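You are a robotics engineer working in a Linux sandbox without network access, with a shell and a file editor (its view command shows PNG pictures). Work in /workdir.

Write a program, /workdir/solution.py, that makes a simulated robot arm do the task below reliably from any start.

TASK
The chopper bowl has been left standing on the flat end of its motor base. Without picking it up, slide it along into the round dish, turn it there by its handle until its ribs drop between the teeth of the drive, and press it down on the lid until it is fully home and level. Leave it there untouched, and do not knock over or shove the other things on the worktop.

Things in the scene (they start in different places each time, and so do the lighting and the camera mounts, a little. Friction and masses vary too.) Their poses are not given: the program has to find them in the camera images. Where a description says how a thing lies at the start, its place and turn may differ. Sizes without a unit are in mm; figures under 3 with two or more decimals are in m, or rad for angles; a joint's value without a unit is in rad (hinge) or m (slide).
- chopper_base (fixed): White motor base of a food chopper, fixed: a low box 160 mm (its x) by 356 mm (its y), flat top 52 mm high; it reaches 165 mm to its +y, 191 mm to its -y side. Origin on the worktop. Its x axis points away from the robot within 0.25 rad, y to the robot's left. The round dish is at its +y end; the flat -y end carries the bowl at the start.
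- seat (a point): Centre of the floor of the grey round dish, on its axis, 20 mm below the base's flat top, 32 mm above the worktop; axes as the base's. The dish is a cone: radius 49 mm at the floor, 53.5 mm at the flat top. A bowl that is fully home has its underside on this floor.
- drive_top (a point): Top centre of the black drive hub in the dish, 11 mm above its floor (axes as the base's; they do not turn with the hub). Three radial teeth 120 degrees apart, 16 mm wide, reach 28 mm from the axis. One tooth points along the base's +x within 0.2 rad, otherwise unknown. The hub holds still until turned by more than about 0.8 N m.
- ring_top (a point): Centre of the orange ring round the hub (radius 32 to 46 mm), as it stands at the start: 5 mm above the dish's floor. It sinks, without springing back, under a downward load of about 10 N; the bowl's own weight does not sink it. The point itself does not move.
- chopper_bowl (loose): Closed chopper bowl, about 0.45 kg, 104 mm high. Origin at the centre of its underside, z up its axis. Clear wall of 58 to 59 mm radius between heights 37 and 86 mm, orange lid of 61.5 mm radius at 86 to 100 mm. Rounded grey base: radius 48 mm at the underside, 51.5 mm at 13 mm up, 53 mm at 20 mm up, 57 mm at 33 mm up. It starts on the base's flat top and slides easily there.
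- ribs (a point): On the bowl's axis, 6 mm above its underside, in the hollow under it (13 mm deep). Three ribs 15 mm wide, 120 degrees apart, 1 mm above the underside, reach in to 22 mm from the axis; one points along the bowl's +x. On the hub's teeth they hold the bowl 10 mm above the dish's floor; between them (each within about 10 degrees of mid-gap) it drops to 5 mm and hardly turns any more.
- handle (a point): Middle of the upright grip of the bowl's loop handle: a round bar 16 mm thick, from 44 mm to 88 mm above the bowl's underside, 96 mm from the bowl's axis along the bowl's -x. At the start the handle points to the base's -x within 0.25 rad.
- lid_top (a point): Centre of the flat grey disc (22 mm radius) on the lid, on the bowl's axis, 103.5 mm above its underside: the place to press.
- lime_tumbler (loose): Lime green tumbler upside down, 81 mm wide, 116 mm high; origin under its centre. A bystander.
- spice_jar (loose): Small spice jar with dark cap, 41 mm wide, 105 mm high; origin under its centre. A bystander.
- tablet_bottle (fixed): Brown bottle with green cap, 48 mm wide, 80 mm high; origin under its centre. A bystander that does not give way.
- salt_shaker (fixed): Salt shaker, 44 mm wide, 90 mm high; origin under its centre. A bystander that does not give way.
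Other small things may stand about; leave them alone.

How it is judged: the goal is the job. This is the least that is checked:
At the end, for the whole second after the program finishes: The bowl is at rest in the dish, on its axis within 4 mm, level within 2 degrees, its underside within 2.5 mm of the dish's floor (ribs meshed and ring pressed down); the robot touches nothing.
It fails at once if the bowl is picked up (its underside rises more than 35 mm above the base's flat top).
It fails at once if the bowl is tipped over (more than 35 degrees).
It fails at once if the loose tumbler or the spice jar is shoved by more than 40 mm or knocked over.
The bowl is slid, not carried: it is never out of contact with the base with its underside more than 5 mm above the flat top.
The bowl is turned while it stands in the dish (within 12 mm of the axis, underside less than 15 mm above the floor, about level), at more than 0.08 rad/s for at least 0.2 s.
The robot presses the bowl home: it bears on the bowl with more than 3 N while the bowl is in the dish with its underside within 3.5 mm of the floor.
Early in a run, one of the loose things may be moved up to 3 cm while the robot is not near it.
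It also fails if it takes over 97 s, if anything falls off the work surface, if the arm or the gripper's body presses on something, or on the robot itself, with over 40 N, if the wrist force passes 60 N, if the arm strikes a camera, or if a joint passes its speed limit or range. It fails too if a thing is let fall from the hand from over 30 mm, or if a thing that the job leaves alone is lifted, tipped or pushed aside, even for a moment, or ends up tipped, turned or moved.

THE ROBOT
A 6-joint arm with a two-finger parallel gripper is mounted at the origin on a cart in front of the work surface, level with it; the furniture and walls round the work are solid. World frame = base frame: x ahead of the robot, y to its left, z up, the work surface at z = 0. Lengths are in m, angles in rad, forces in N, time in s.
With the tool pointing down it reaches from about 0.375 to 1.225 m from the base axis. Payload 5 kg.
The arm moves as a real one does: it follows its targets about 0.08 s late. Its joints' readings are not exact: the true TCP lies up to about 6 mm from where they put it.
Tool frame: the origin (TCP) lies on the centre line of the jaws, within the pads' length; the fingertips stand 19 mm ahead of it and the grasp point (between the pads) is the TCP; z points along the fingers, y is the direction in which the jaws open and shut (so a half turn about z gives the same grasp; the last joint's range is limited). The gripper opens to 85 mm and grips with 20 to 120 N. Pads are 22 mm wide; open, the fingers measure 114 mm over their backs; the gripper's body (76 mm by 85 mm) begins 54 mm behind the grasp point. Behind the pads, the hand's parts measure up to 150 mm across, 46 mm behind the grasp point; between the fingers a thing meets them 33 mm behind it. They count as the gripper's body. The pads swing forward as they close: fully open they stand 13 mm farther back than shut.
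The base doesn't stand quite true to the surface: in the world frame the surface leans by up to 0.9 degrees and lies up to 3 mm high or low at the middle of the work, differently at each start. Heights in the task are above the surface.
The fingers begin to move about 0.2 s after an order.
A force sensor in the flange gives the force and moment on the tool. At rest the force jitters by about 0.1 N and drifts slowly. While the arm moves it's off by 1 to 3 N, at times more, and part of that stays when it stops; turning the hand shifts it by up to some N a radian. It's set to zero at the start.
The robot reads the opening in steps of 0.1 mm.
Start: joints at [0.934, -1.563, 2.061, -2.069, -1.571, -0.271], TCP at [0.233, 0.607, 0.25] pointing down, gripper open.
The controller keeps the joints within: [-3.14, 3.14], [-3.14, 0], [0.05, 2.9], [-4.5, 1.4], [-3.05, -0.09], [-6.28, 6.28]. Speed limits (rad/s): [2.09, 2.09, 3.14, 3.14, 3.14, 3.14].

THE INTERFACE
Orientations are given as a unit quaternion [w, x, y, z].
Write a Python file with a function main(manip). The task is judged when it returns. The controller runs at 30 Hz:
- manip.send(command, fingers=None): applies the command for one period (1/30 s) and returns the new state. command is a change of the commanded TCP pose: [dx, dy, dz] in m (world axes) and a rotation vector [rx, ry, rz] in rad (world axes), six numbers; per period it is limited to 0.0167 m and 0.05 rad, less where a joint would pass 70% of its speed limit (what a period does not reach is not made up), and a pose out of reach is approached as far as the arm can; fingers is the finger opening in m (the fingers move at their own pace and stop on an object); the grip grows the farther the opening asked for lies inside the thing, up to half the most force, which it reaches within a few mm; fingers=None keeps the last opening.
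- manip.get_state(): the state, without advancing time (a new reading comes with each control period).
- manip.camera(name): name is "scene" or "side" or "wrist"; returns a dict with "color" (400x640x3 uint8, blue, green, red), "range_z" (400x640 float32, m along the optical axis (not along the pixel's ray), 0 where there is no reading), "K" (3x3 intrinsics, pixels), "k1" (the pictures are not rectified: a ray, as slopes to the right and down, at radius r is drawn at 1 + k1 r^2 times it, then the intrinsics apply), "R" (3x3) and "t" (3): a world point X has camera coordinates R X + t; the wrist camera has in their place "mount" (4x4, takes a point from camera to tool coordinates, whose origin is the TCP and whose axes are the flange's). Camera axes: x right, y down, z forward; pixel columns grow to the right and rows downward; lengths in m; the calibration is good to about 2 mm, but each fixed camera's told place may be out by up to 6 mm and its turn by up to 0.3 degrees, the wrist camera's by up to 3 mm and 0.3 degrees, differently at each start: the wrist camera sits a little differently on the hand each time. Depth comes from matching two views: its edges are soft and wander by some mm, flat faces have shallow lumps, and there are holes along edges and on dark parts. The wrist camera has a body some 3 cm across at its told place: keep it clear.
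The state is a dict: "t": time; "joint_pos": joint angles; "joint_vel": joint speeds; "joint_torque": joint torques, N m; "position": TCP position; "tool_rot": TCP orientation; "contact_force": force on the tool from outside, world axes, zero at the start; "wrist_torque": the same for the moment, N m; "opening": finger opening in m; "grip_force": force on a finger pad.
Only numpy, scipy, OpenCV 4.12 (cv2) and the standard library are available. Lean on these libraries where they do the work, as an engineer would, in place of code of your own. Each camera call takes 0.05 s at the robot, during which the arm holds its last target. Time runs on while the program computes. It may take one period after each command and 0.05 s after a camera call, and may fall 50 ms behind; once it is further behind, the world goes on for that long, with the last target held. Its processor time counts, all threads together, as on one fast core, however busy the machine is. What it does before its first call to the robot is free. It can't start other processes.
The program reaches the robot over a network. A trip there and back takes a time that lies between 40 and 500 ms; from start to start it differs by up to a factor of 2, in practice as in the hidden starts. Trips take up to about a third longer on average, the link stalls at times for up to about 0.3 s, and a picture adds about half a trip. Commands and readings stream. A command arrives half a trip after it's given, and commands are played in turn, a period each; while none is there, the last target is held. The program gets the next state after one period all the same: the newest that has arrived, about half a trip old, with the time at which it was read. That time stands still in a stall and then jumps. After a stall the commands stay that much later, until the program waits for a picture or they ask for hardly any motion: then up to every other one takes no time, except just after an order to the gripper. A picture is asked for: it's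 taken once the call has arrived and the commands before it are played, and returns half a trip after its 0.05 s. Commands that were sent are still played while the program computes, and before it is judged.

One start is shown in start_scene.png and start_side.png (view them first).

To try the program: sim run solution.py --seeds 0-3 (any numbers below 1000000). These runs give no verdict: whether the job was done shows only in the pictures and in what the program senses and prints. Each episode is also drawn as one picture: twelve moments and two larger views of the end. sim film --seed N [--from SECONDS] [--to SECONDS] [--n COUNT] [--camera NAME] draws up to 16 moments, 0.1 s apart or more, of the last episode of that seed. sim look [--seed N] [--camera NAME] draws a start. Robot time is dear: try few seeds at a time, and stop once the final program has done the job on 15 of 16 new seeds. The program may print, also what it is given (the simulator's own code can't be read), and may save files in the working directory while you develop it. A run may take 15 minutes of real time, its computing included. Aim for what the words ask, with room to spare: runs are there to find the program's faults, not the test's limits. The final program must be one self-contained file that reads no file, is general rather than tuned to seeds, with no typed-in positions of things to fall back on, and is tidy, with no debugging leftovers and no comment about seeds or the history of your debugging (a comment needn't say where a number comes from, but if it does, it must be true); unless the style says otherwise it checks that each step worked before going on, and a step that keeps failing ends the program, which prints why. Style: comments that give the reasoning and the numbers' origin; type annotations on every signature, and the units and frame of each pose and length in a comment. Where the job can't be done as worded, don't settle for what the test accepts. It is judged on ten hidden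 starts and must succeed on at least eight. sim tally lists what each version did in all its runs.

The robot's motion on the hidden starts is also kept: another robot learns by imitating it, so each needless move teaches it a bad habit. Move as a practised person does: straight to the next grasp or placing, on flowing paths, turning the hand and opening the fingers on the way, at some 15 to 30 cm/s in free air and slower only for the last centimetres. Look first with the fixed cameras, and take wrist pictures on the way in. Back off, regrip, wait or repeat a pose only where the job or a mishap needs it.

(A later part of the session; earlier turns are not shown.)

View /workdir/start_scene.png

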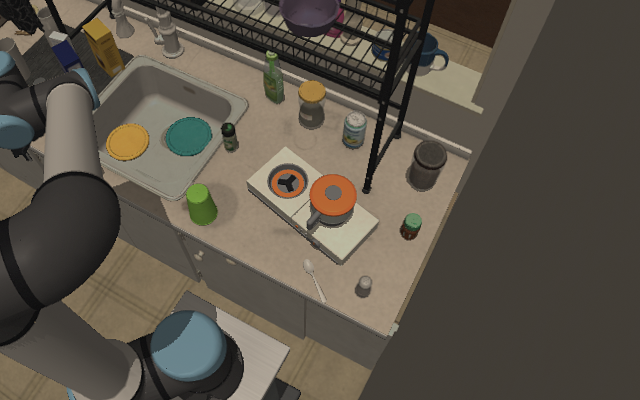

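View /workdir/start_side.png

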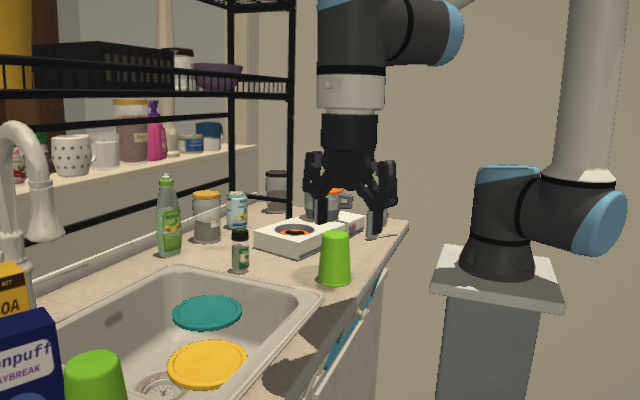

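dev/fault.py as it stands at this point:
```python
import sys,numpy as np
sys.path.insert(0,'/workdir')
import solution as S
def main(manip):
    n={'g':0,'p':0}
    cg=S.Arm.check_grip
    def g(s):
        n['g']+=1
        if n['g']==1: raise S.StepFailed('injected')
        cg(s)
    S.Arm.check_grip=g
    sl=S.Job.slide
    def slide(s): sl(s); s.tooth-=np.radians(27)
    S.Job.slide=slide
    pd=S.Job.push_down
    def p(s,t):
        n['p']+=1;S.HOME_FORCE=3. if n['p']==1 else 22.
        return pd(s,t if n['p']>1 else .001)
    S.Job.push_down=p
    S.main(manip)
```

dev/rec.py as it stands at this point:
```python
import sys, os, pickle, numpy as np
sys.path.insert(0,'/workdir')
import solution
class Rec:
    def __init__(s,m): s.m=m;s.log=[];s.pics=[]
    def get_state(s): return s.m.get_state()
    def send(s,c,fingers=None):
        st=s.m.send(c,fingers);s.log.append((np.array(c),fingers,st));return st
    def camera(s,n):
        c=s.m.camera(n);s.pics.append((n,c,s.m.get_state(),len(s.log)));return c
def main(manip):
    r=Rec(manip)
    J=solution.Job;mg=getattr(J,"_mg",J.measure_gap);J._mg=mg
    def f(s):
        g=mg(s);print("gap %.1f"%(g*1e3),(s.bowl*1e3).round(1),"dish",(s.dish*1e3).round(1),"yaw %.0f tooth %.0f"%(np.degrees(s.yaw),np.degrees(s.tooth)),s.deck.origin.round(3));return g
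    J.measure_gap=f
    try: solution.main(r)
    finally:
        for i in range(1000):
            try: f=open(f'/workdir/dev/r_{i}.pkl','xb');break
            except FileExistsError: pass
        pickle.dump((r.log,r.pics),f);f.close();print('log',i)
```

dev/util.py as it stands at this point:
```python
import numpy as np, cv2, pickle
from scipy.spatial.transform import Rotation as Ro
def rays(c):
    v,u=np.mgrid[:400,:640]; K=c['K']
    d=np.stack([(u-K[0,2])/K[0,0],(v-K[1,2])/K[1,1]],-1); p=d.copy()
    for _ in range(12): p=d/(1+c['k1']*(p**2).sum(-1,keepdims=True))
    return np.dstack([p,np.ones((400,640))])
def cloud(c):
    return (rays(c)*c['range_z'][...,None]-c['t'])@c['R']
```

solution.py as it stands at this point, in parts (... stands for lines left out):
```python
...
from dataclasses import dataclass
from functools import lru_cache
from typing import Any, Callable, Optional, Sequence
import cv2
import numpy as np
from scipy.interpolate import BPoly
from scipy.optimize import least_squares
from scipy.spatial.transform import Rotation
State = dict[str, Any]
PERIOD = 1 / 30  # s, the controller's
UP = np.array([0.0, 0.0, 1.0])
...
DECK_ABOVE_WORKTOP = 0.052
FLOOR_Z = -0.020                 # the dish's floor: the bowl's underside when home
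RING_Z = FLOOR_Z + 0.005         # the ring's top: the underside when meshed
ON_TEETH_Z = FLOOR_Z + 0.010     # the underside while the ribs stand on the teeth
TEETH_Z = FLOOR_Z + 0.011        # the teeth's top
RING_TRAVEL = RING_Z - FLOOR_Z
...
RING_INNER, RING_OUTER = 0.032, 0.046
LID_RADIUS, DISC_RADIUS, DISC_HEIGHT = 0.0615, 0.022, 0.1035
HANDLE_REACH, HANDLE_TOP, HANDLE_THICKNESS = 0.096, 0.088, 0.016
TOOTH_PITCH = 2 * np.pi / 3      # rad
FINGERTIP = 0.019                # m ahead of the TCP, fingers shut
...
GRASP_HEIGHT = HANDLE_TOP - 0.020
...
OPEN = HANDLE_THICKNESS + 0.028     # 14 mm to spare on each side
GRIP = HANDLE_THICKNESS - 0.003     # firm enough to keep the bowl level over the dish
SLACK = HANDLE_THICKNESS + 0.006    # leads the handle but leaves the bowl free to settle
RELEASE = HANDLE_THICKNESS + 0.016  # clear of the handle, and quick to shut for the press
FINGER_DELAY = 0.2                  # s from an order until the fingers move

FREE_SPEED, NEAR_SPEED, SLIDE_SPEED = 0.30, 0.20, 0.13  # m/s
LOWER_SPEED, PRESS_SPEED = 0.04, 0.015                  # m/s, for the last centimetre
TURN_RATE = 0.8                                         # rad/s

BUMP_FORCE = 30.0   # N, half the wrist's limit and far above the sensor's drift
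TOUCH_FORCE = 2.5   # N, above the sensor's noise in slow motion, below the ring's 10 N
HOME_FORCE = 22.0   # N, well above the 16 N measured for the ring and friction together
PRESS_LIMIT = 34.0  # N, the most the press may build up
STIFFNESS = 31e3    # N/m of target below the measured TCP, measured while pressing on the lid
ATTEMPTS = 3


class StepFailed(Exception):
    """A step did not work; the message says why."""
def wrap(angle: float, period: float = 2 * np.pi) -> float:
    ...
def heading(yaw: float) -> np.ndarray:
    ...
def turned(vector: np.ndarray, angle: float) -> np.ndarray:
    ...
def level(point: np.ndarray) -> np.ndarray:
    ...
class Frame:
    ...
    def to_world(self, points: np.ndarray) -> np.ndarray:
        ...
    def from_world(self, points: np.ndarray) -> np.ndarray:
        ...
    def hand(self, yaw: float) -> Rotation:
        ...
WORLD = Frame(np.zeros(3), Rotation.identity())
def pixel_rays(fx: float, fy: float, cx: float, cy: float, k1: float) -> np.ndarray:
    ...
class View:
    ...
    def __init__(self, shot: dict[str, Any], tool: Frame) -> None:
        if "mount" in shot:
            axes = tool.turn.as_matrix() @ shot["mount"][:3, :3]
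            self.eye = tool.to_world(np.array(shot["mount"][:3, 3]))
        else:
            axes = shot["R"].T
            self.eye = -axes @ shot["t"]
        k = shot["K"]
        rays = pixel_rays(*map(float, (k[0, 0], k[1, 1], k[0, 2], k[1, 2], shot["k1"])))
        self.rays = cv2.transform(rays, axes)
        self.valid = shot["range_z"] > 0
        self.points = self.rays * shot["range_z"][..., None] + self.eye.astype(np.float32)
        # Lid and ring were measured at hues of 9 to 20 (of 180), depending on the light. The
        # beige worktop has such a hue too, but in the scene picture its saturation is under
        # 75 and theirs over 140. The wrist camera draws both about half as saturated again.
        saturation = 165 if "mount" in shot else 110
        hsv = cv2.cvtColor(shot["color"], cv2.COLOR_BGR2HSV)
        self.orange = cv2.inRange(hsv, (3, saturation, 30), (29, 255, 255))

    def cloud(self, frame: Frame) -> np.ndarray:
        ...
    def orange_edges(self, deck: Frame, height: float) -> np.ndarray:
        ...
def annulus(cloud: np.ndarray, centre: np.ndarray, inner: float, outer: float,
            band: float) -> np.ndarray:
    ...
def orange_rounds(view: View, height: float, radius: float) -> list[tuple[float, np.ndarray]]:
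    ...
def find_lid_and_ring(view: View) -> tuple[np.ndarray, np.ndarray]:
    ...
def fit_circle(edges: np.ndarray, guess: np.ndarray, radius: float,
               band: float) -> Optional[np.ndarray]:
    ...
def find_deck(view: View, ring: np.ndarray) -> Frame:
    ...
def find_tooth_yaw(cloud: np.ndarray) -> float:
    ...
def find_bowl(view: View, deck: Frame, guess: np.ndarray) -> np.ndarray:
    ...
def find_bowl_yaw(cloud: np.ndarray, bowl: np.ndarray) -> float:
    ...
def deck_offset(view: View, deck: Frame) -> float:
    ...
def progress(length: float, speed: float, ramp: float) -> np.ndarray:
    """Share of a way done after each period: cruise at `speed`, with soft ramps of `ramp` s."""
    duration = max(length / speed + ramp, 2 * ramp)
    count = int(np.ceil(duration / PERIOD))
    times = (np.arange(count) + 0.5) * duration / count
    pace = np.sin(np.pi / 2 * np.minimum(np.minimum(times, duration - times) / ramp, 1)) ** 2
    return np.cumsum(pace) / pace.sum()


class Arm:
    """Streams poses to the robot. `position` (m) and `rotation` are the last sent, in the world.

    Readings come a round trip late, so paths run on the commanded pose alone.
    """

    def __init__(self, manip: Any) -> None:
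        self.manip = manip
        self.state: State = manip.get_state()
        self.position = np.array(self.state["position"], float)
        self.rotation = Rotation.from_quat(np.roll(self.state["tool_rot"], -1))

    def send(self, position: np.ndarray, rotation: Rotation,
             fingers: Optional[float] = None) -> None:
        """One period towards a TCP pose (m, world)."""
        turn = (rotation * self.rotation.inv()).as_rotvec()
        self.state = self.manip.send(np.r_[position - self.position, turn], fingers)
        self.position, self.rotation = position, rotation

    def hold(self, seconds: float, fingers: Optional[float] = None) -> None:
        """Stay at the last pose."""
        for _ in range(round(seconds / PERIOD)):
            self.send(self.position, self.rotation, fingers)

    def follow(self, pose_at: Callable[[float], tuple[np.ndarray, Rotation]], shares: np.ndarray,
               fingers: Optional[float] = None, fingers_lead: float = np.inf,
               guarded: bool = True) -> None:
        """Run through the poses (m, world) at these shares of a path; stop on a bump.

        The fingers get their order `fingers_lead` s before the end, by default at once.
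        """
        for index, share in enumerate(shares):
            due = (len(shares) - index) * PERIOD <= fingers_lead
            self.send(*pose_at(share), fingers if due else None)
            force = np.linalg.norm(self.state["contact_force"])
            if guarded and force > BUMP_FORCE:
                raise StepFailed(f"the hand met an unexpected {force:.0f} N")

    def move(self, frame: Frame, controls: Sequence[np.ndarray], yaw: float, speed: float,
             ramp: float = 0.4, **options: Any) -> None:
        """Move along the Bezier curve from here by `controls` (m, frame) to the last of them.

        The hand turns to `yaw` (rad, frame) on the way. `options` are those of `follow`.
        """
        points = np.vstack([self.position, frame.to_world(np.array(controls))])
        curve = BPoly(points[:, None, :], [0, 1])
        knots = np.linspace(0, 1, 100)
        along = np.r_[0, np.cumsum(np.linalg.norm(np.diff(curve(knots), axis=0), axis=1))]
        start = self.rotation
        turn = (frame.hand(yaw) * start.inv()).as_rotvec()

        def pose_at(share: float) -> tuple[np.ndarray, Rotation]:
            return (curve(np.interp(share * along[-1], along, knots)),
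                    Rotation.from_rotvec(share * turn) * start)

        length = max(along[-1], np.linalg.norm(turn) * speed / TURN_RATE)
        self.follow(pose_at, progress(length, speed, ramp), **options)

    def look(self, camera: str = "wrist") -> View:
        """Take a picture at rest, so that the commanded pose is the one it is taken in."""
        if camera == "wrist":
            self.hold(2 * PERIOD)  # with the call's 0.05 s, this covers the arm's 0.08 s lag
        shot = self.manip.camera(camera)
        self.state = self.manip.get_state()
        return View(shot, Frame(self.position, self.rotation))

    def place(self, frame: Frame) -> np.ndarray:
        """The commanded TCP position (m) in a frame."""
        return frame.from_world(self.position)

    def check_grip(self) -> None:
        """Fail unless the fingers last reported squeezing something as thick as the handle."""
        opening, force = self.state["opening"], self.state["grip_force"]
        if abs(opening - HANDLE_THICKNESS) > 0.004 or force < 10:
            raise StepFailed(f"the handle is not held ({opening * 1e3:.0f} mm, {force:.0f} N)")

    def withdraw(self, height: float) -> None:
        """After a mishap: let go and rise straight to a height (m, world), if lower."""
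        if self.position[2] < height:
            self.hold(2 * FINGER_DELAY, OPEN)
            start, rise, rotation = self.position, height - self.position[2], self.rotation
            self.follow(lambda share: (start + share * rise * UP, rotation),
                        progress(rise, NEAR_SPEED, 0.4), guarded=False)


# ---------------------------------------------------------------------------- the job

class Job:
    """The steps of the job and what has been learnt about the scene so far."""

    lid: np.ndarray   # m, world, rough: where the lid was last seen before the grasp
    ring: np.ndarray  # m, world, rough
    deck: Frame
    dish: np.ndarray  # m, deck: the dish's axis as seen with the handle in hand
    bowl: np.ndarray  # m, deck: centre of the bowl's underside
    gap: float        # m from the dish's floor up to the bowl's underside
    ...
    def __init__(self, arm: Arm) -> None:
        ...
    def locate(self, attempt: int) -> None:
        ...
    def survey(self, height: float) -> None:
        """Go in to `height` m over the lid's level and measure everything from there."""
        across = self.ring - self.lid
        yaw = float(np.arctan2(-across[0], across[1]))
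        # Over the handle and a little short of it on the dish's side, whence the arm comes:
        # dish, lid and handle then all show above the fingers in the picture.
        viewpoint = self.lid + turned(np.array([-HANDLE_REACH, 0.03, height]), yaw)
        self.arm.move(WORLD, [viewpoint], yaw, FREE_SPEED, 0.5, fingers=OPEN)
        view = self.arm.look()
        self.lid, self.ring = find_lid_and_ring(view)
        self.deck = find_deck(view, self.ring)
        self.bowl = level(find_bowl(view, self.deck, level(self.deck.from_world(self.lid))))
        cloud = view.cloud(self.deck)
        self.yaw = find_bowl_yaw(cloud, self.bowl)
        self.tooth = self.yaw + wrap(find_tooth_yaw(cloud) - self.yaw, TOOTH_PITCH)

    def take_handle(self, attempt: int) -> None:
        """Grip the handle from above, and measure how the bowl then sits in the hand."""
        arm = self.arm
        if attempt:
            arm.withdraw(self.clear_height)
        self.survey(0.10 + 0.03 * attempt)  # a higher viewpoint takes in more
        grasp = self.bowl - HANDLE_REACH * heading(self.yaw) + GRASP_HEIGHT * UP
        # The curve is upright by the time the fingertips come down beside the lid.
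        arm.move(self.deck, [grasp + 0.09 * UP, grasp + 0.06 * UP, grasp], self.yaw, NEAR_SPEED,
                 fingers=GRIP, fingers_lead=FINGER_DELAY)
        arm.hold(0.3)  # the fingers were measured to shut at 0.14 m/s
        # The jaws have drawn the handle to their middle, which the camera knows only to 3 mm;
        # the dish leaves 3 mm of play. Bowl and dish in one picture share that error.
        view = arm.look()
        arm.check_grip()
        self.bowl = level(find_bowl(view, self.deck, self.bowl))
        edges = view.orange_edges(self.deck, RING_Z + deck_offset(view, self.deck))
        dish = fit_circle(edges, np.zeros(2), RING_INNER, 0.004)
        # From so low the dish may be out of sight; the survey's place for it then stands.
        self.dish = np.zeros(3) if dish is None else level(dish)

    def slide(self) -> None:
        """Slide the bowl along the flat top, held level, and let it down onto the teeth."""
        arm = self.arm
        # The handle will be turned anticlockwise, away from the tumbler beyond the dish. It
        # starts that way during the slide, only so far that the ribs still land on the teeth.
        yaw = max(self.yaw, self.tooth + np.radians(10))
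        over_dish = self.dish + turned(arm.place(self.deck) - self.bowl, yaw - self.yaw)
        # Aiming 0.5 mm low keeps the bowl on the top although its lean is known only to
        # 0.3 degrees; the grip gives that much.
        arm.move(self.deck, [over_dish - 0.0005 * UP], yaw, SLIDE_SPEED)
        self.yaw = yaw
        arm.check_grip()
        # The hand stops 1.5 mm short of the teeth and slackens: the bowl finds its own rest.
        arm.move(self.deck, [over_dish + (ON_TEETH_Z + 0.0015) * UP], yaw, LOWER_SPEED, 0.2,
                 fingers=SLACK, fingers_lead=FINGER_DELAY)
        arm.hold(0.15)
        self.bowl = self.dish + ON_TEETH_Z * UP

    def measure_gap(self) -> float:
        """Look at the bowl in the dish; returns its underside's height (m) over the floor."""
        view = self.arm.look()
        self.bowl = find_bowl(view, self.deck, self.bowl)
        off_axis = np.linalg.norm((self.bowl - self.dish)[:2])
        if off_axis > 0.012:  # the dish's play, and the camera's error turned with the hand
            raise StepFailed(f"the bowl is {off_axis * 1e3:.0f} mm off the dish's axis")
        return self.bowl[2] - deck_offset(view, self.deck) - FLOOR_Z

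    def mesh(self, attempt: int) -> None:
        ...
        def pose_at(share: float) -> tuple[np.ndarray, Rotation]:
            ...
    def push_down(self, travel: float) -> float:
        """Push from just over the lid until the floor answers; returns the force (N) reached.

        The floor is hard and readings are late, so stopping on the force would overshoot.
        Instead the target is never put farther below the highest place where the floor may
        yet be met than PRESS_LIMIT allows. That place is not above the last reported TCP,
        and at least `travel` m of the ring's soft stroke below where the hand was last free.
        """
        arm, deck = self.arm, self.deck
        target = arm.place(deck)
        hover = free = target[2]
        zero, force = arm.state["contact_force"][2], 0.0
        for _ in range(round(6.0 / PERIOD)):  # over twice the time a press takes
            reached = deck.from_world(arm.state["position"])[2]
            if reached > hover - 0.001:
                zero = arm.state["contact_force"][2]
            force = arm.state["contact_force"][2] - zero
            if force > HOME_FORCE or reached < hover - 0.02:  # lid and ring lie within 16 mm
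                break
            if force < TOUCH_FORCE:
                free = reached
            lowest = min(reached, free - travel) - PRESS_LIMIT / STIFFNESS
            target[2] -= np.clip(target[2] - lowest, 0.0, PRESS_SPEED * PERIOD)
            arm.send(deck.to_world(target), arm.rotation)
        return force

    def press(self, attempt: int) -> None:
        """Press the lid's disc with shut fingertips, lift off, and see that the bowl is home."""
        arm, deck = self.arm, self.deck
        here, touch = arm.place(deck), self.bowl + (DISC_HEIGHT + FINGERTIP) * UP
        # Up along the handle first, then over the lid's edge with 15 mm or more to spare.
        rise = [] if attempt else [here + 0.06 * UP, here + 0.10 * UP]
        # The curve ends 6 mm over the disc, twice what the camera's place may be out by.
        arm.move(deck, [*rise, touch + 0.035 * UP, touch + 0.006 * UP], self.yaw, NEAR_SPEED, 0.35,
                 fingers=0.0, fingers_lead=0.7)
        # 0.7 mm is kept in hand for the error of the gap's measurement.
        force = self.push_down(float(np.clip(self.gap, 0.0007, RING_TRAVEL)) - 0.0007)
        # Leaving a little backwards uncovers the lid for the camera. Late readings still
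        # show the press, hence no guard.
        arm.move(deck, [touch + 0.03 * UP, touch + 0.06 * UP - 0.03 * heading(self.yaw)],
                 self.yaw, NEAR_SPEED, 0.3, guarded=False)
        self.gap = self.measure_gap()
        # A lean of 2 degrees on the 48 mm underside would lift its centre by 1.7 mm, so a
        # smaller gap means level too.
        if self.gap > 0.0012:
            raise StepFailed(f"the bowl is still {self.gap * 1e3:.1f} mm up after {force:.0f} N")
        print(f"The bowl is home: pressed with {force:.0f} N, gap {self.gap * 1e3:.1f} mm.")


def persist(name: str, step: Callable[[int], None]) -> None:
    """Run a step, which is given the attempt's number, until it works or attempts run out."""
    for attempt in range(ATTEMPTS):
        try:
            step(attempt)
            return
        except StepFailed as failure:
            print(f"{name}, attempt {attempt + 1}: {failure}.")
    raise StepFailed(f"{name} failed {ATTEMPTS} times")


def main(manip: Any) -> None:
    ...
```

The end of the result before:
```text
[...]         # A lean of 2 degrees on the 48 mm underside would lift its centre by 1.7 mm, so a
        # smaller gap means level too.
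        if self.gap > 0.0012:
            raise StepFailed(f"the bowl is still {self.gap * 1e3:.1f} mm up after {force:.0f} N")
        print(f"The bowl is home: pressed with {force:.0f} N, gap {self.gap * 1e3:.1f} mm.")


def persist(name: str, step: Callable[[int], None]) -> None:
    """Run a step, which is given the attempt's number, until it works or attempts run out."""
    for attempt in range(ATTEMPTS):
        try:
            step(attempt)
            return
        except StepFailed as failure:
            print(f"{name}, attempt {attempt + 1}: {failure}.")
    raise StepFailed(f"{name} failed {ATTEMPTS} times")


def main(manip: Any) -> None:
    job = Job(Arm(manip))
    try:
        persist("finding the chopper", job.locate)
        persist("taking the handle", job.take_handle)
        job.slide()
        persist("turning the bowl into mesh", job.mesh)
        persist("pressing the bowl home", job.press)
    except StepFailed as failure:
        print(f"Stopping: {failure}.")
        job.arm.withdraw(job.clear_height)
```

```bash
cd /workdir; python3 - <<'E'
s=open('solution.py').read()
def rep(a,b):
    global s
    assert a in s,a
    s=s.replace(a,b)
rep("The wrist camera draws both about half as saturated again.","The wrist camera draws both about 1.5 times as saturated.")
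rep('''    def check_grip(self) -> None:
        """Fail unless the fingers last reported squeezing something as thick as the handle."""
        opening, force = self.state["opening"], self.state["grip_force"]
        if abs(opening - HANDLE_THICKNESS) > 0.004 or force < 10:
            raise StepFailed(f"the handle is not held ({opening * 1e3:.0f} mm, {force:.0f} N)")
''','''    def holds_handle(self) -> bool:
        """Whether the fingers last reported squeezing something as thick as the handle."""
        return (abs(self.state["opening"] - HANDLE_THICKNESS) < 0.004
                and self.state["grip_force"] > 10)  # N, half the gripper's least grip
''')
rep('''        view = arm.look()
        arm.check_grip()
''','''        view = arm.look()
        if not arm.holds_handle():  # after a stall the link may have cut the wait short
            arm.hold(0.3)
            view = arm.look()
        if not arm.holds_handle():
            raise StepFailed("the fingers have not closed on the handle")
''')
rep('''        arm.check_grip()
''','''        if not arm.holds_handle():
            raise StepFailed("the handle slipped out during the slide")
''')
rep("if force > HOME_FORCE or reached < hover - 0.02:  # lid and ring lie within 16 mm","if force > HOME_FORCE or target[2] < hover - 0.02:  # the floor is due after 11 mm")
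rep("rise = [] if attempt else [here + 0.06 * UP, here + 0.10 * UP]","rise = [here + 0.06 * UP, here + 0.10 * UP] if here[2] < touch[2] else []")
rep('''"""Run a step, which is given the attempt's number, until it works or attempts run out."""''','''"""Run a step until it works or attempts run out; it may vary by the attempt's number."""''')
open('solution.py','w').write(s)
E
cat > dev/fault.py <<'E'
import sys,numpy as np
sys.path.insert(0,'/workdir')
import solution as S
def main(manip):
    sl=S.Job.slide
    def slide(s): sl(s); s.tooth-=np.radians(38)
    S.Job.slide=slide
    S.main(manip)
E
sim run dev/fault.py --seeds 31;  sim run solution.py --seeds 100-107
```

```text
seed 31: ran (16.76 s)
  peaks (forces smoothed over 0.04 s; joint_speed as a share of its limit): {'wrist_N': 29.8, 'joint_speed': 0.38}
  printed:
    turning the bowl into mesh, attempt 1: the ribs have not dropped (bowl 9.8 mm up).
    The bowl is home: pressed with 24 N, gap 0.2 mm.
seed 31 drawn, picture: /workdir/pics/film_10_31.png
1 run
seed 100: ran (14.6 s)
  peaks (forces smoothed over 0.04 s; joint_speed as a share of its limit): {'wrist_N': 29.53, 'joint_speed': 0.41}
  printed:
    The bowl is home: pressed with 23 N, gap 0.9 mm.
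seed 101: ran (15.02 s)
  peaks (forces smoothed over 0.04 s; joint_speed as a share of its limit): {'wrist_N': 25.16, 'joint_speed': 0.34}
  printed:
    The bowl is home: pressed with 23 N, gap 0.8 mm.
seed 102: ran (16.03 s)
  peaks (forces smoothed over 0.04 s; joint_speed as a share of its limit): {'wrist_N': 25.7, 'joint_speed': 0.38}
  printed:
    The bowl is home: pressed with 24 N, gap 0.6 mm.
seed 103: ran (16.2 s, 0.13 s of it while the program computed)
  peaks (forces smoothed over 0.04 s; joint_speed as a share of its limit): {'wrist_N': 34.45, 'joint_speed': 0.38}
  printed:
    The bowl is home: pressed with 26 N, gap 0.1 mm.
seed 104: ran (13.57 s, 0.07 s of it while the program computed)
  peaks (forces smoothed over 0.04 s; joint_speed as a share of its limit): {'wrist_N': 28.93, 'joint_speed': 0.36}
  printed:
    The bowl is home: pressed with 22 N, gap 0.7 mm.
seed 105: ran (17.12 s)
  peaks (forces smoothed over 0.04 s; joint_speed as a share of its limit): {'wrist_N': 32.1, 'joint_speed': 0.4}
  printed:
    The bowl is home: pressed with 22 N, gap -0.2 mm.
seed 106: ran (14.85 s, 0.05 s of it while the program computed)
  peaks (forces smoothed over 0.04 s; joint_speed as a share of its limit): {'wrist_N': 30.65, 'joint_speed': 0.37}
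  printed:
    The bowl is home: pressed with 22 N, gap 0.3 mm.
seed 107: ran (15.09 s)
  peaks (forces smoothed over 0.04 s; joint_speed as a share of its limit): {'wrist_N': 28.03, 'joint_speed': 0.37}
  printed:
    The bowl is home: pressed with 23 N, gap 0.5 mm.
seed 100 drawn, picture: /workdir/pics/film_18_100.png
seed 101 drawn, picture: /workdir/pics/film_18_101.png
seed 102 drawn, picture: /workdir/pics/film_18_102.png
seed 103 drawn, picture: /workdir/pics/film_18_103.png
seed 104 drawn, picture: /workdir/pics/film_18_104.png
seed 105 drawn, picture: /workdir/pics/film_18_105.png
seed 106 drawn, picture: /workdir/pics/film_18_106.png
seed 107 drawn, picture: /workdir/pics/film_18_107.png
8 run
```

```bash
cd /workdir; sim run dev/rec.py --seeds 100-101 | grep -v drawn; cd dev; cat > j.py <<'E'
import sys,time;sys.path.insert(0,'..');from util import *;import solution as S
for k in sys.argv[1:]:
    log,pics=pickle.load(open(f'r_{k}.pkl','rb'))
    def V(p): s=p[2];return S.View(p[1],S.Frame(s['position'],Ro.from_quat(np.roll(s['tool_rot'],-1))))
    v=V(pics[1]);lid,ring=S.find_lid_and_ring(v);deck=S.find_deck(v,ring)
    print(k,'start',round(1e3*S.find_bowl(v,deck,S.level(deck.from_world(lid)))[2],2),end=' ')
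    for p in pics[3:5]:
        v=V(p);b=S.find_bowl(v,deck,np.array([0,0,-.017]));cl=v.cloud(deck)
        top=S.annulus(cl,np.zeros(3),.06,.25,.005);A=np.c_[top[:,:2],np.ones(len(top))];m=np.ones(len(top),bool)
        for bd in(.003,.002,.002): w=np.linalg.lstsq(A[m],top[m,2],rcond=None)[0];m=abs(top[:,2]-A@w)<bd
        l=S.annulus(cl,b+.102*S.UP,.026,.05,.005);r2=(l[:,:2]**2).sum(1);u=np.linalg.lstsq(np.c_[l[:,:2],np.ones(len(l)),r2,r2**2],l[:,2],rcond=None)[0]
        print('| med %.2f plane %.2f n %d tilt %.2f'%(1e3*(b[2]+.02-S.deck_offset(v,deck)),1e3*(b[2]+.02-w@[*b[:2],1]),m.sum(),np.degrees(np.linalg.norm(u[:2]-w[:2]))),np.degrees(w[:2]).round(2),end=' ')
    print()
    if int(k)>3:
        z=[(round(l[2]['position'][2]*1e3,1),round(l[2]['contact_force'][2])) for l in log[pics[3][3]+45:pics[4][3]-6:2]];print([(float(a),b) for a,b in z])
E
python3 j.py 0 1 2 3 4 5
```

```text
seed 100: ran (14.73 s, 0.11 s of it while the program computed)
  peaks (forces smoothed over 0.04 s; joint_speed as a share of its limit): {'wrist_N': 30.27, 'joint_speed': 0.41}
  printed:
    gap 5.1 [  2.6  -2.8 -13.3] dish [0.6 0.8 0. ] yaw 53 tooth -9 [0.52  0.002 0.051]
    gap 0.9 [  0.4  -2.9 -17.6] dish [0.6 0.8 0. ] yaw 53 tooth -9 [0.52  0.002 0.051]
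    The bowl is home: pressed with 23 N, gap 0.9 mm.
    log 5
seed 101: ran (14.94 s, 0.06 s of it while the program computed)
  peaks (forces smoothed over 0.04 s; joint_speed as a share of its limit): {'wrist_N': 24.98, 'joint_speed': 0.34}
  printed:
    gap 4.4 [  3.9  -0.8 -14.5] dish [0.4 0.5 0. ] yaw 82 tooth 20 [0.552 0.064 0.052]
    gap 1.2 [  2.3  -2.1 -17.6] dish [0.4 0.5 0. ] yaw 82 tooth 20 [0.552 0.064 0.052]
    The bowl is home: pressed with 22 N, gap 1.2 mm.
    log 4
2 run
0 start -0.12 | med 4.04 plane 4.38 n 22379 tilt 0.44 [ 0.13 -0.14] | med 0.12 plane 0.21 n 12829 tilt 0.12 [ 0.15 -0.13] 
1 start 0.17 | med 4.50 plane 4.67 n 17478 tilt 0.40 [-0.05 -0.08] | med 0.35 plane 0.35 n 11620 tilt 0.04 [-0.04 -0.06] 
2 start 0.07 | med 4.09 plane 4.49 n 17345 tilt 0.39 [ 0.04 -0.2 ] | med 0.33 plane 0.35 n 11406 tilt 0.09 [ 0.02 -0.19] 
3 start -0.08 | med 4.38 plane 4.40 n 31857 tilt 0.30 [ 0. -0.] | med 0.19 plane 0.19 n 16499 tilt 0.08 [0.01 0.01] 
4 start 0.3 | med 4.38 plane 4.62 n 18500 tilt 0.43 [ 0.28 -0.04] | med 1.16 plane 1.23 n 12122 tilt 0.07 [ 0.19 -0.09] 
[(165.9, 0), (166.0, 0), (165.8, 0), (165.0, 1), (164.0, 0), (163.2, 1), (162.1, 0), (161.2, 0), (160.3, 10), (159.7, 16), (159.0, 21), (158.0, 18), (157.4, 15), (157.0, 11), (156.9, 14), (156.9, 14), (157.3, -1), (158.6, -1), (166.9, -2)]
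5 start 0.52 | med 5.08 plane 5.00 n 19671 tilt 0.42 [0.17 0.02] | med 0.89 plane 0.90 n 12284 tilt 0.01 [ 0.16 -0.  ] 
[(165.8, 0), (165.8, 0), (165.7, 1), (164.9, 0), (164.1, 0), (163.1, 0), (162.3, 0), (161.4, 0), (160.6, 14), (160.0, 19), (159.0, 25), (158.3, 25), (157.2, 26), (156.8, 22), (156.8, 26), (157.3, -1), (158.6, -1), (163.6, -2)]
```

```bash
cd /workdir; python3 - <<'E'
s=open('solution.py').read()
def rep(a,b):
    global s
    assert a in s,a
    s=s.replace(a,b)
rep("HOME_FORCE = 22.0   # N, well above the 16 N measured for the ring and friction together","HOME_FORCE = 25.0   # N, well above the 16 N measured for ring and friction at a creep")
rep("PRESS_LIMIT = 34.0  # N, the most the press may build up","PRESS_LIMIT = 35.0  # N, the most the press may build up downwards")
rep('''        and at least `travel` m of the ring's soft stroke below where the hand was last free.
''','''        and at least `travel` m of the ring's soft stroke below where the hand was last free.
        The ring resists more while it sinks fast, so only a force at a standstill counts.
''')
rep('''        for _ in range(round(6.0 / PERIOD)):  # over twice the time a press takes
''','''        rest_height, rest_since = np.inf, arm.state["t"]
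        for _ in range(round(7.0 / PERIOD)):  # about twice the time a press takes
''')
rep('''            if force > HOME_FORCE or target[2] < hover - 0.02:  # the floor is due after 11 mm
                break
''','''            if force < HOME_FORCE or reached < rest_height - 0.0001:
                rest_height, rest_since = reached, arm.state["t"]
            on_floor = arm.state["t"] - rest_since > 0.15
            if on_floor or target[2] < hover - 0.02:  # the floor is due after 11 mm
                break
''')
open('solution.py','w').write(s)
E
sim run dev/rec.py --seeds 100-102 | grep -v drawn; cd dev; python3 j.py 6 7 8
```

```text
seed 100: ran (15.07 s, 0.07 s of it while the program computed)
  peaks (forces smoothed over 0.04 s; joint_speed as a share of its limit): {'wrist_N': 40.04, 'joint_speed': 0.41}
  printed:
    gap 5.1 [  2.6  -2.8 -13.3] dish [0.6 0.8 0. ] yaw 53 tooth -9 [0.52  0.002 0.051]
    gap 0.9 [  0.4  -2.8 -17.5] dish [0.6 0.8 0. ] yaw 53 tooth -9 [0.52  0.002 0.051]
    The bowl is home: pressed with 26 N, gap 0.9 mm.
    log 6
seed 101: ran (15.9 s, 0.07 s of it while the program computed)
  peaks (forces smoothed over 0.04 s; joint_speed as a share of its limit): {'wrist_N': 39.83, 'joint_speed': 0.34}
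  printed:
    gap 4.4 [  3.9  -0.8 -14.5] dish [0.5 0.5 0. ] yaw 82 tooth 20 [0.552 0.064 0.052]
    gap 0.3 [  2.   -2.  -18.4] dish [0.5 0.5 0. ] yaw 82 tooth 20 [0.552 0.064 0.052]
    The bowl is home: pressed with 32 N, gap 0.3 mm.
    log 7
seed 102: ran (17.29 s, 0.06 s of it while the program computed)
  peaks (forces smoothed over 0.04 s; joint_speed as a share of its limit): {'wrist_N': 34.48, 'joint_speed': 0.38}
  printed:
    gap 4.4 [  1.3   0.3 -14.7] dish [0.1 1.2 0. ] yaw 58 tooth -3 [ 0.548 -0.01   0.049]
    gap 0.2 [ -0.6   0.1 -18.2] dish [0.1 1.2 0. ] yaw 58 tooth -3 [ 0.548 -0.01   0.049]
    The bowl is home: pressed with 29 N, gap 0.2 mm.
    log 8
3 run
6 start 0.52 | med 5.06 plane 4.99 n 19588 tilt 0.42 [0.18 0.02] | med 0.94 plane 0.95 n 12290 tilt 0.03 [ 0.17 -0.01] 
[(165.8, 0), (165.8, 0), (165.8, 1), (165.3, 0), (164.3, 0), (163.3, 0), (162.3, 0), (161.4, 0), (160.6, 13), (160.3, 17), (159.2, 23), (158.1, 26), (157.4, 26), (156.7, 27), (156.8, 27), (156.8, 26), (156.8, 26), (156.7, 27), (156.7, 34), (156.7, 36), (156.7, 35), (156.8, 18), (157.7, -1), (162.3, -1), (169.9, -1)]
7 start 0.3 | med 4.36 plane 4.63 n 18568 tilt 0.46 [ 0.3  -0.04] | med 0.32 plane 0.39 n 12204 tilt 0.12 [ 0.19 -0.09] 
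[(165.9, 0), (166.0, 1), (165.8, 0), (165.1, 1), (164.0, 0), (162.9, 0), (161.9, 0), (161.1, 0), (160.4, 8), (159.7, 17), (159.0, 21), (158.1, 22), (157.2, 19), (156.6, 13), (156.5, 15), (156.5, 15), (156.5, 15), (156.5, 15), (156.3, 19), (156.1, 25), (156.1, 25), (156.1, 25), (156.1, 29), (156.0, 33), (156.1, 33), (156.1, 32), (156.1, 32), (156.0, 34), (156.0, 35), (156.1, 21), (156.7, -2), (160.1, -2), (169.0, 0)]
8 start 0.1 | med 4.39 plane 4.49 n 25278 tilt 0.40 [ 0.19 -0.03] | med 0.22 plane 0.27 n 13439 tilt 0.15 [ 0.11 -0.04] 
[(173.8, 0), (172.9, 2), (166.3, -1), (163.9, -1), (162.5, 0), (162.5, 0), (162.5, 0), (162.6, 0), (162.6, 0), (162.3, 0), (161.2, 0), (160.3, 8), (159.9, 12), (159.2, 17), (158.6, 14), (158.2, 14), (158.0, 18), (157.3, 26), (156.7, 21), (156.5, 19), (156.5, 19), (156.5, 19), (156.5, 19), (156.5, 19), (156.5, 20), (156.4, 21), (156.2, 23), (156.1, 25), (156.0, 19), (156.1, 19), (156.0, 19), (156.0, 20), (156.0, 21), (156.0, 25), (155.9, 27), (155.9, 28), (155.9, 28), (155.9, 28), (155.9, 29), (155.9, 29), (155.9, 30), (155.9, 31), (155.9, 29), (156.1, 4)]
```

```bash
cd /workdir; python3 - <<'E'
s=open('solution.py').read()
def rep(a,b):
    global s
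    assert a in s,a
    s=s.replace(a,b)
rep("HOME_FORCE = 25.0   # N, well above the 16 N measured for ring and friction at a creep","HOME_FORCE = 24.0   # N, over twice the ring's 10 N, as friction in the dish adds to that")
rep("PRESS_LIMIT = 35.0","PRESS_LIMIT = 33.0")
rep('''        self.bowl = level(find_bowl(view, self.deck, level(self.deck.from_world(self.lid))))
''','''        seen = find_bowl(view, self.deck, level(self.deck.from_world(self.lid)))
        # The bowl stands on the flat top, so any height it seems to have is the depth's error.
        self.bowl, self.bias = level(seen), seen[2]
''')
rep("self.bowl[2] - deck_offset(view, self.deck) - FLOOR_Z","self.bowl[2] - self.bias - deck_offset(view, self.deck) - FLOOR_Z")
rep('''    gap: float  ''','''    bias: float       # m by which the wrist camera sees the lid too high over the flat top
    gap: float  ''')
open('solution.py','w').write(s)
E
awk 'length>100' solution.py; sim run solution.py --seeds 200-207 | grep -v drawn
```

```text
seed 200: ran (16.16 s, 0.06 s of it while the program computed)
  peaks (forces smoothed over 0.04 s; joint_speed as a share of its limit): {'wrist_N': 29.7, 'joint_speed': 0.37}
  printed:
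    The bowl is home: pressed with 25 N, gap 0.5 mm.
seed 201: ran (16.65 s)
  peaks (forces smoothed over 0.04 s; joint_speed as a share of its limit): {'wrist_N': 34.85, 'joint_speed': 0.42}
  printed:
    The bowl is home: pressed with 28 N, gap 0.2 mm.
seed 202: ran (16.07 s, 0.05 s of it while the program computed)
  peaks (forces smoothed over 0.04 s; joint_speed as a share of its limit): {'wrist_N': 33.46, 'joint_speed': 0.39}
  printed:
    The bowl is home: pressed with 29 N, gap 0.0 mm.
seed 203: ran (14.57 s, 0.07 s of it while the program computed)
  peaks (forces smoothed over 0.04 s; joint_speed as a share of its limit): {'wrist_N': 31.87, 'joint_speed': 0.36}
  printed:
    The bowl is home: pressed with 27 N, gap 0.1 mm.
seed 204: ran (15.67 s)
  peaks (forces smoothed over 0.04 s; joint_speed as a share of its limit): {'wrist_N': 29.99, 'joint_speed': 0.37}
  printed:
    The bowl is home: pressed with 25 N, gap 0.3 mm.
seed 205: ran (15.65 s)
  peaks (forces smoothed over 0.04 s; joint_speed as a share of its limit): {'wrist_N': 31.04, 'joint_speed': 0.39}
  printed:
    The bowl is home: pressed with 25 N, gap 0.1 mm.
seed 206: ran (15.14 s)
  peaks (forces smoothed over 0.04 s; joint_speed as a share of its limit): {'wrist_N': 32.22, 'joint_speed': 0.35}
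  printed:
    The bowl is home: pressed with 26 N, gap 0.2 mm.
seed 207: ran (15.6 s)
  peaks (forces smoothed over 0.04 s; joint_speed as a share of its limit): {'wrist_N': 33.86, 'joint_speed': 0.38}
  printed:
    The bowl is home: pressed with 24 N, gap 0.3 mm.
8 run
```

```bash
cd /workdir; sim run solution.py --seeds 208-215 | grep -v drawn; sim tally; cat > dev/m.py <<'E'
import cv2,glob,numpy as np
a=[];b=[]
for s in range(200,216):
    im=cv2.imread(glob.glob(f'pics/film_*_{s}.png')[0])
    a.append(np.hstack([cv2.resize(im[y+35:y+185,x+75:x+235],None,fx=1.4,fy=1.4) for x,y in((0,0),(900,450))]))
    b.append(cv2.resize(im[850:1010,790:1010],None,fx=2,fy=2))
for n,l in(('v',a),('w',b)): cv2.imwrite(f'dev/{n}.png',np.vstack([np.hstack(l[i:i+4]) for i in range(0,16,4)]))
E
python3 dev/m.py
```

View /workdir/dev/v.png

View /workdir/dev/w.png

```text
seed 208: ran (15.82 s, 0.07 s of it while the program computed)
  peaks (forces smoothed over 0.04 s; joint_speed as a share of its limit): {'wrist_N': 30.88, 'joint_speed': 0.36}
  printed:
    The bowl is home: pressed with 26 N, gap 0.4 mm.
seed 209: ran (15.6 s, 0.05 s of it while the program computed)
  peaks (forces smoothed over 0.04 s; joint_speed as a share of its limit): {'wrist_N': 32.95, 'joint_speed': 0.38}
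  printed:
    The bowl is home: pressed with 28 N, gap 0.3 mm.
seed 210: ran (15.78 s, 0.05 s of it while the program computed)
  peaks (forces smoothed over 0.04 s; joint_speed as a share of its limit): {'wrist_N': 35.67, 'joint_speed': 0.4}
  printed:
    The bowl is home: pressed with 29 N, gap 0.5 mm.
seed 211: ran (16.5 s)
  peaks (forces smoothed over 0.04 s; joint_speed as a share of its limit): {'wrist_N': 33.97, 'joint_speed': 0.39}
  printed:
    The bowl is home: pressed with 24 N, gap 0.2 mm.
seed 212: ran (16.43 s)
  peaks (forces smoothed over 0.04 s; joint_speed as a share of its limit): {'wrist_N': 35.22, 'joint_speed': 0.42}
  printed:
    The bowl is home: pressed with 28 N, gap 0.2 mm.
seed 213: ran (15.32 s, 0.05 s of it while the program computed)
  peaks (forces smoothed over 0.04 s; joint_speed as a share of its limit): {'wrist_N': 33.72, 'joint_speed': 0.36}
  printed:
    The bowl is home: pressed with 27 N, gap 0.2 mm.
seed 214: ran (15.07 s)
  peaks (forces smoothed over 0.04 s; joint_speed as a share of its limit): {'wrist_N': 36.46, 'joint_speed': 0.42}
  printed:
    The bowl is home: pressed with 26 N, gap 0.2 mm.
seed 215: ran (16.42 s, 0.05 s of it while the program computed)
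  peaks (forces smoothed over 0.04 s; joint_speed as a share of its limit): {'wrist_N': 31.25, 'joint_speed': 0.36}
  printed:
    The bowl is home: pressed with 27 N, gap 0.1 mm.
8 run
version 1, dev/probe0.py: 1 runs, on seeds 0; peak wrist force 0 N, highest fall 0 mm, largest shift of a thing to be left alone 0 mm
version 2, dev/probe1.py: 3 runs, on seeds 1-3; peak wrist force 3 N, highest fall 0 mm, largest shift of a thing to be left alone 0 mm
version 3, dev/rec.py: 1 runs, on seeds 1; peak wrist force 48 N, highest fall 0 mm, largest shift of a thing to be left alone 0 mm
version 4, dev/rec.py: 8 runs, on seeds 12,22,24,100-102; peak wrist force 40 N, highest fall 1 mm, largest shift of a thing to be left alone 0 mm
version 5, dev/fault.py: 1 runs, on seeds 31; peak wrist force 29 N, highest fall 0 mm, largest shift of a thing to be left alone 0 mm
version 6, dev/fault.py: 1 runs, on seeds 31; peak wrist force 30 N, highest fall 0 mm, largest shift of a thing to be left alone 0 mm
version 7, solution.py: 8 runs, on seeds 100-107; peak wrist force 34 N, highest fall 1 mm, largest shift of a thing to be left alone 0 mm
version 8, solution.py as it stands: 16 runs, on seeds 200-215; peak wrist force 36 N, highest fall 1 mm, largest shift of a thing to be left alone 0 mm
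```

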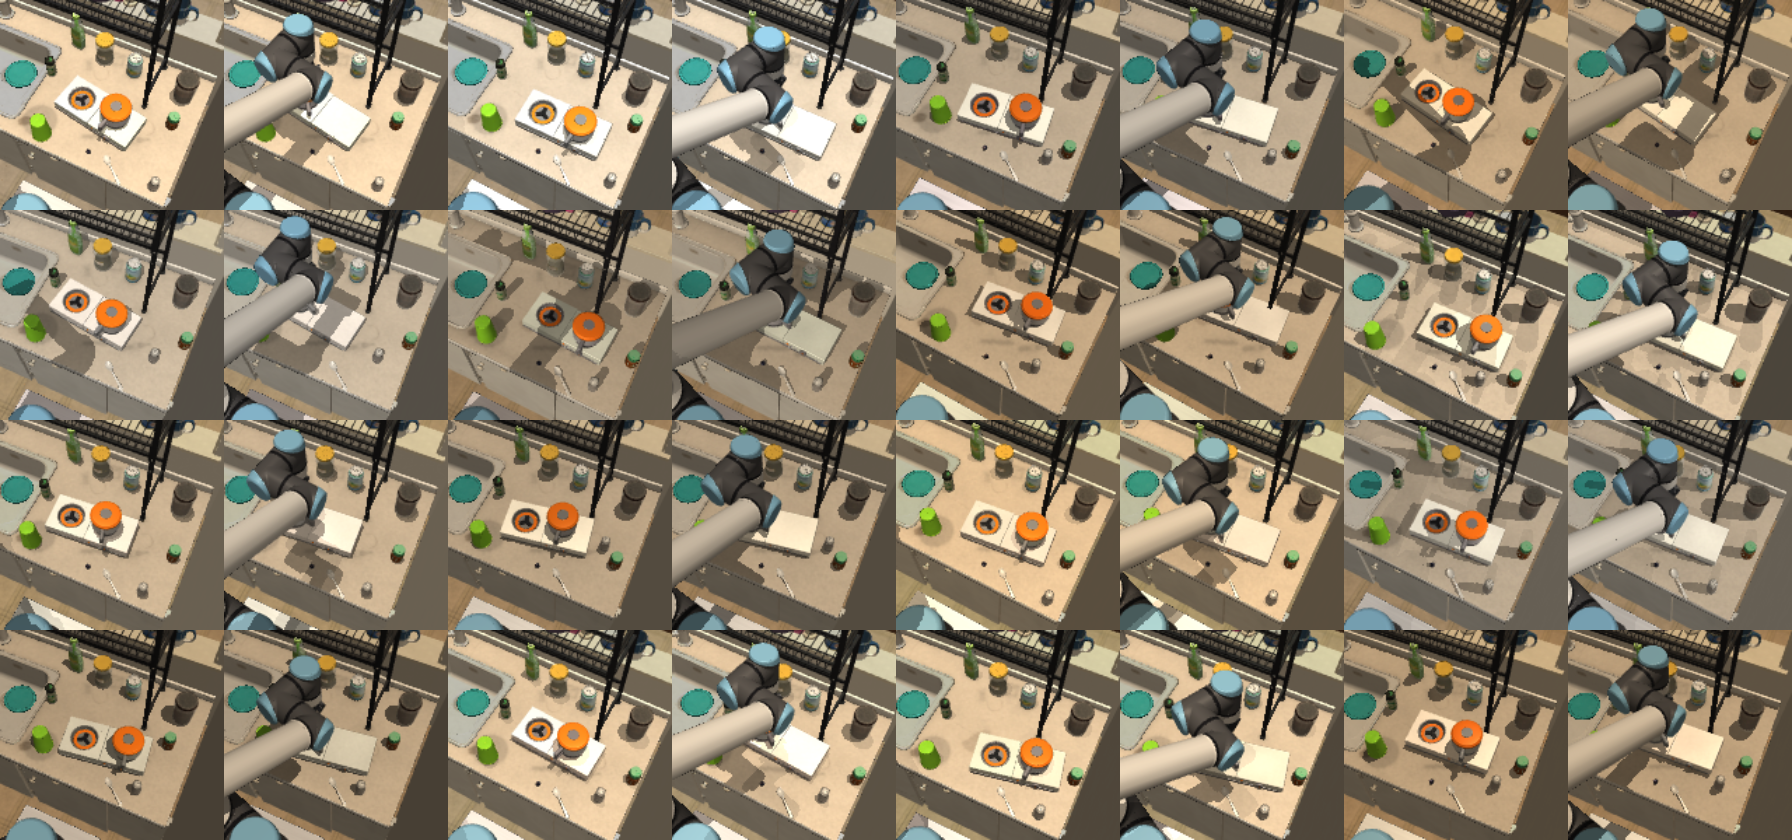

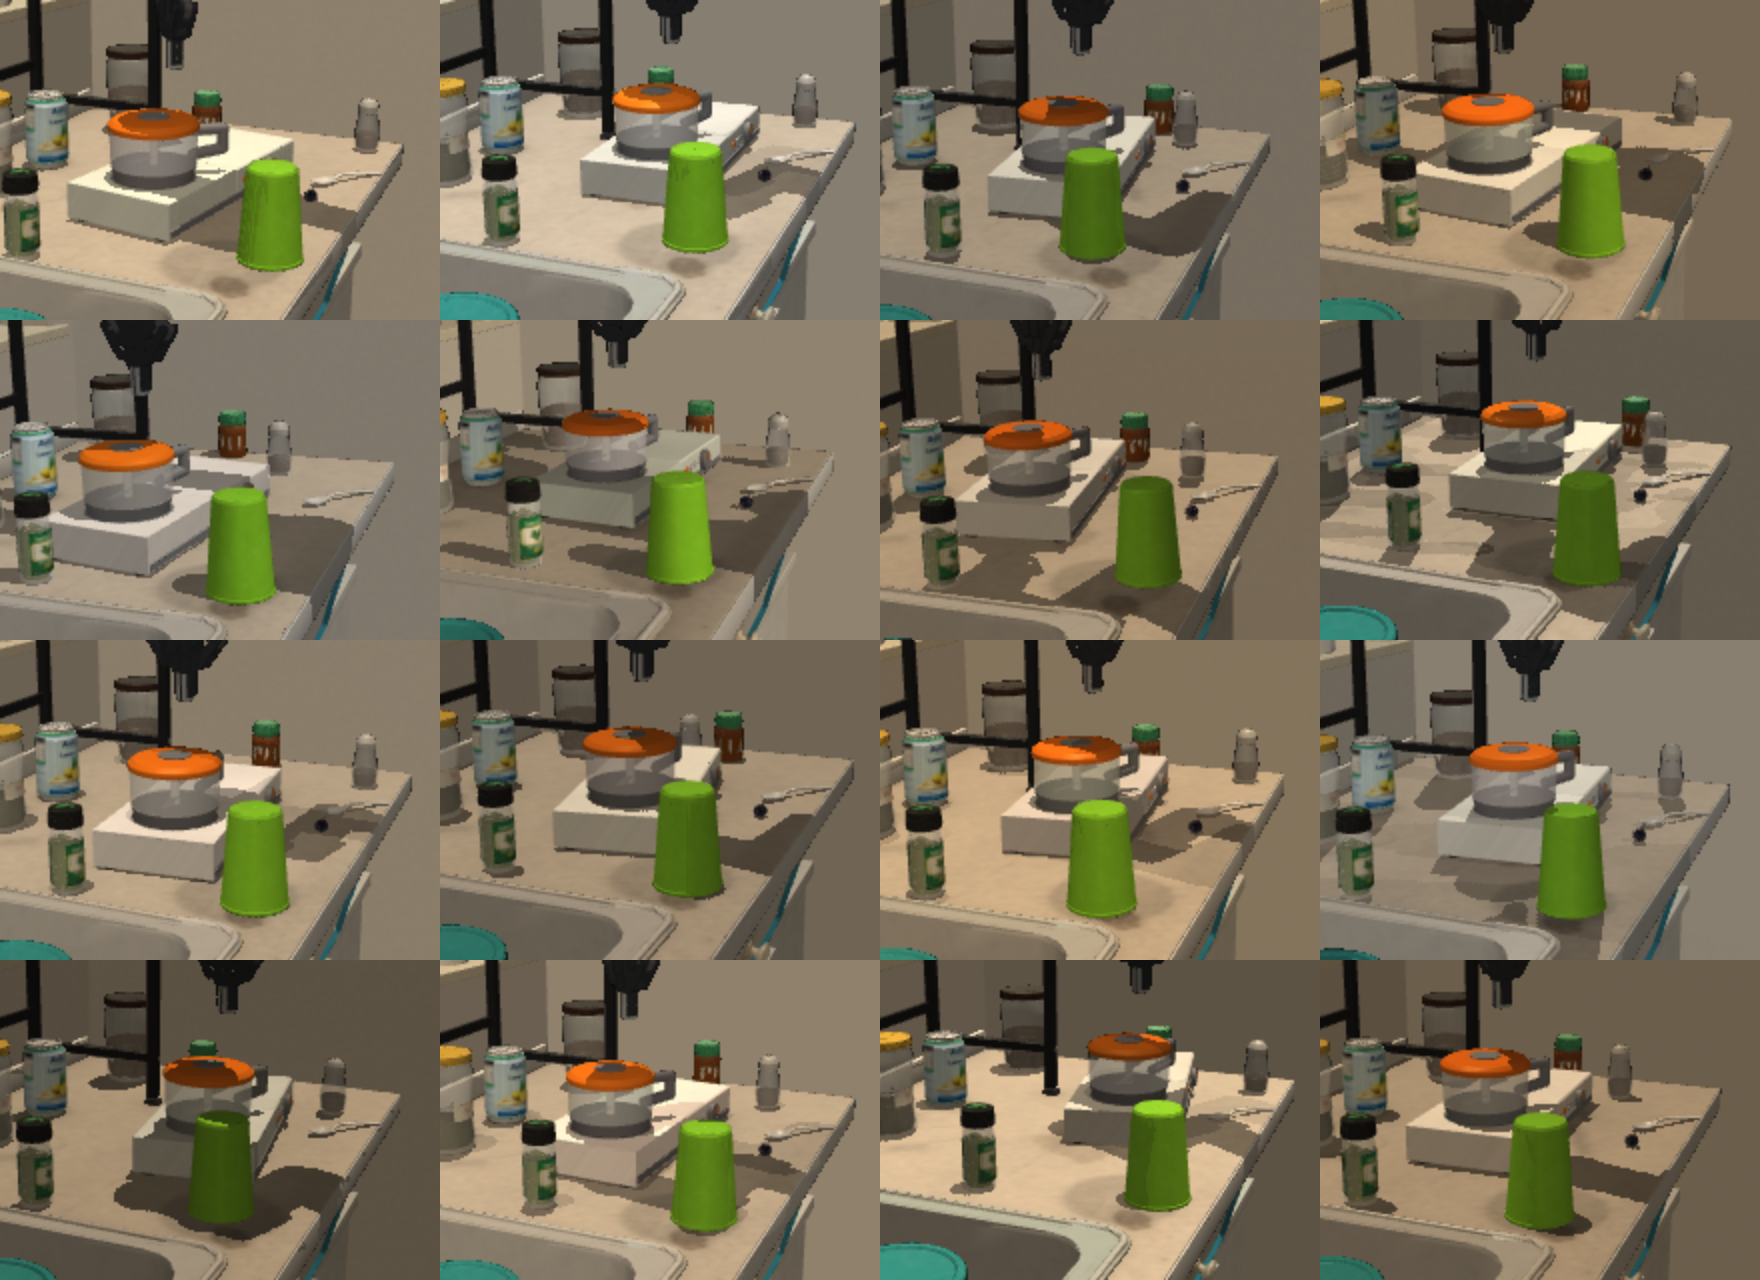

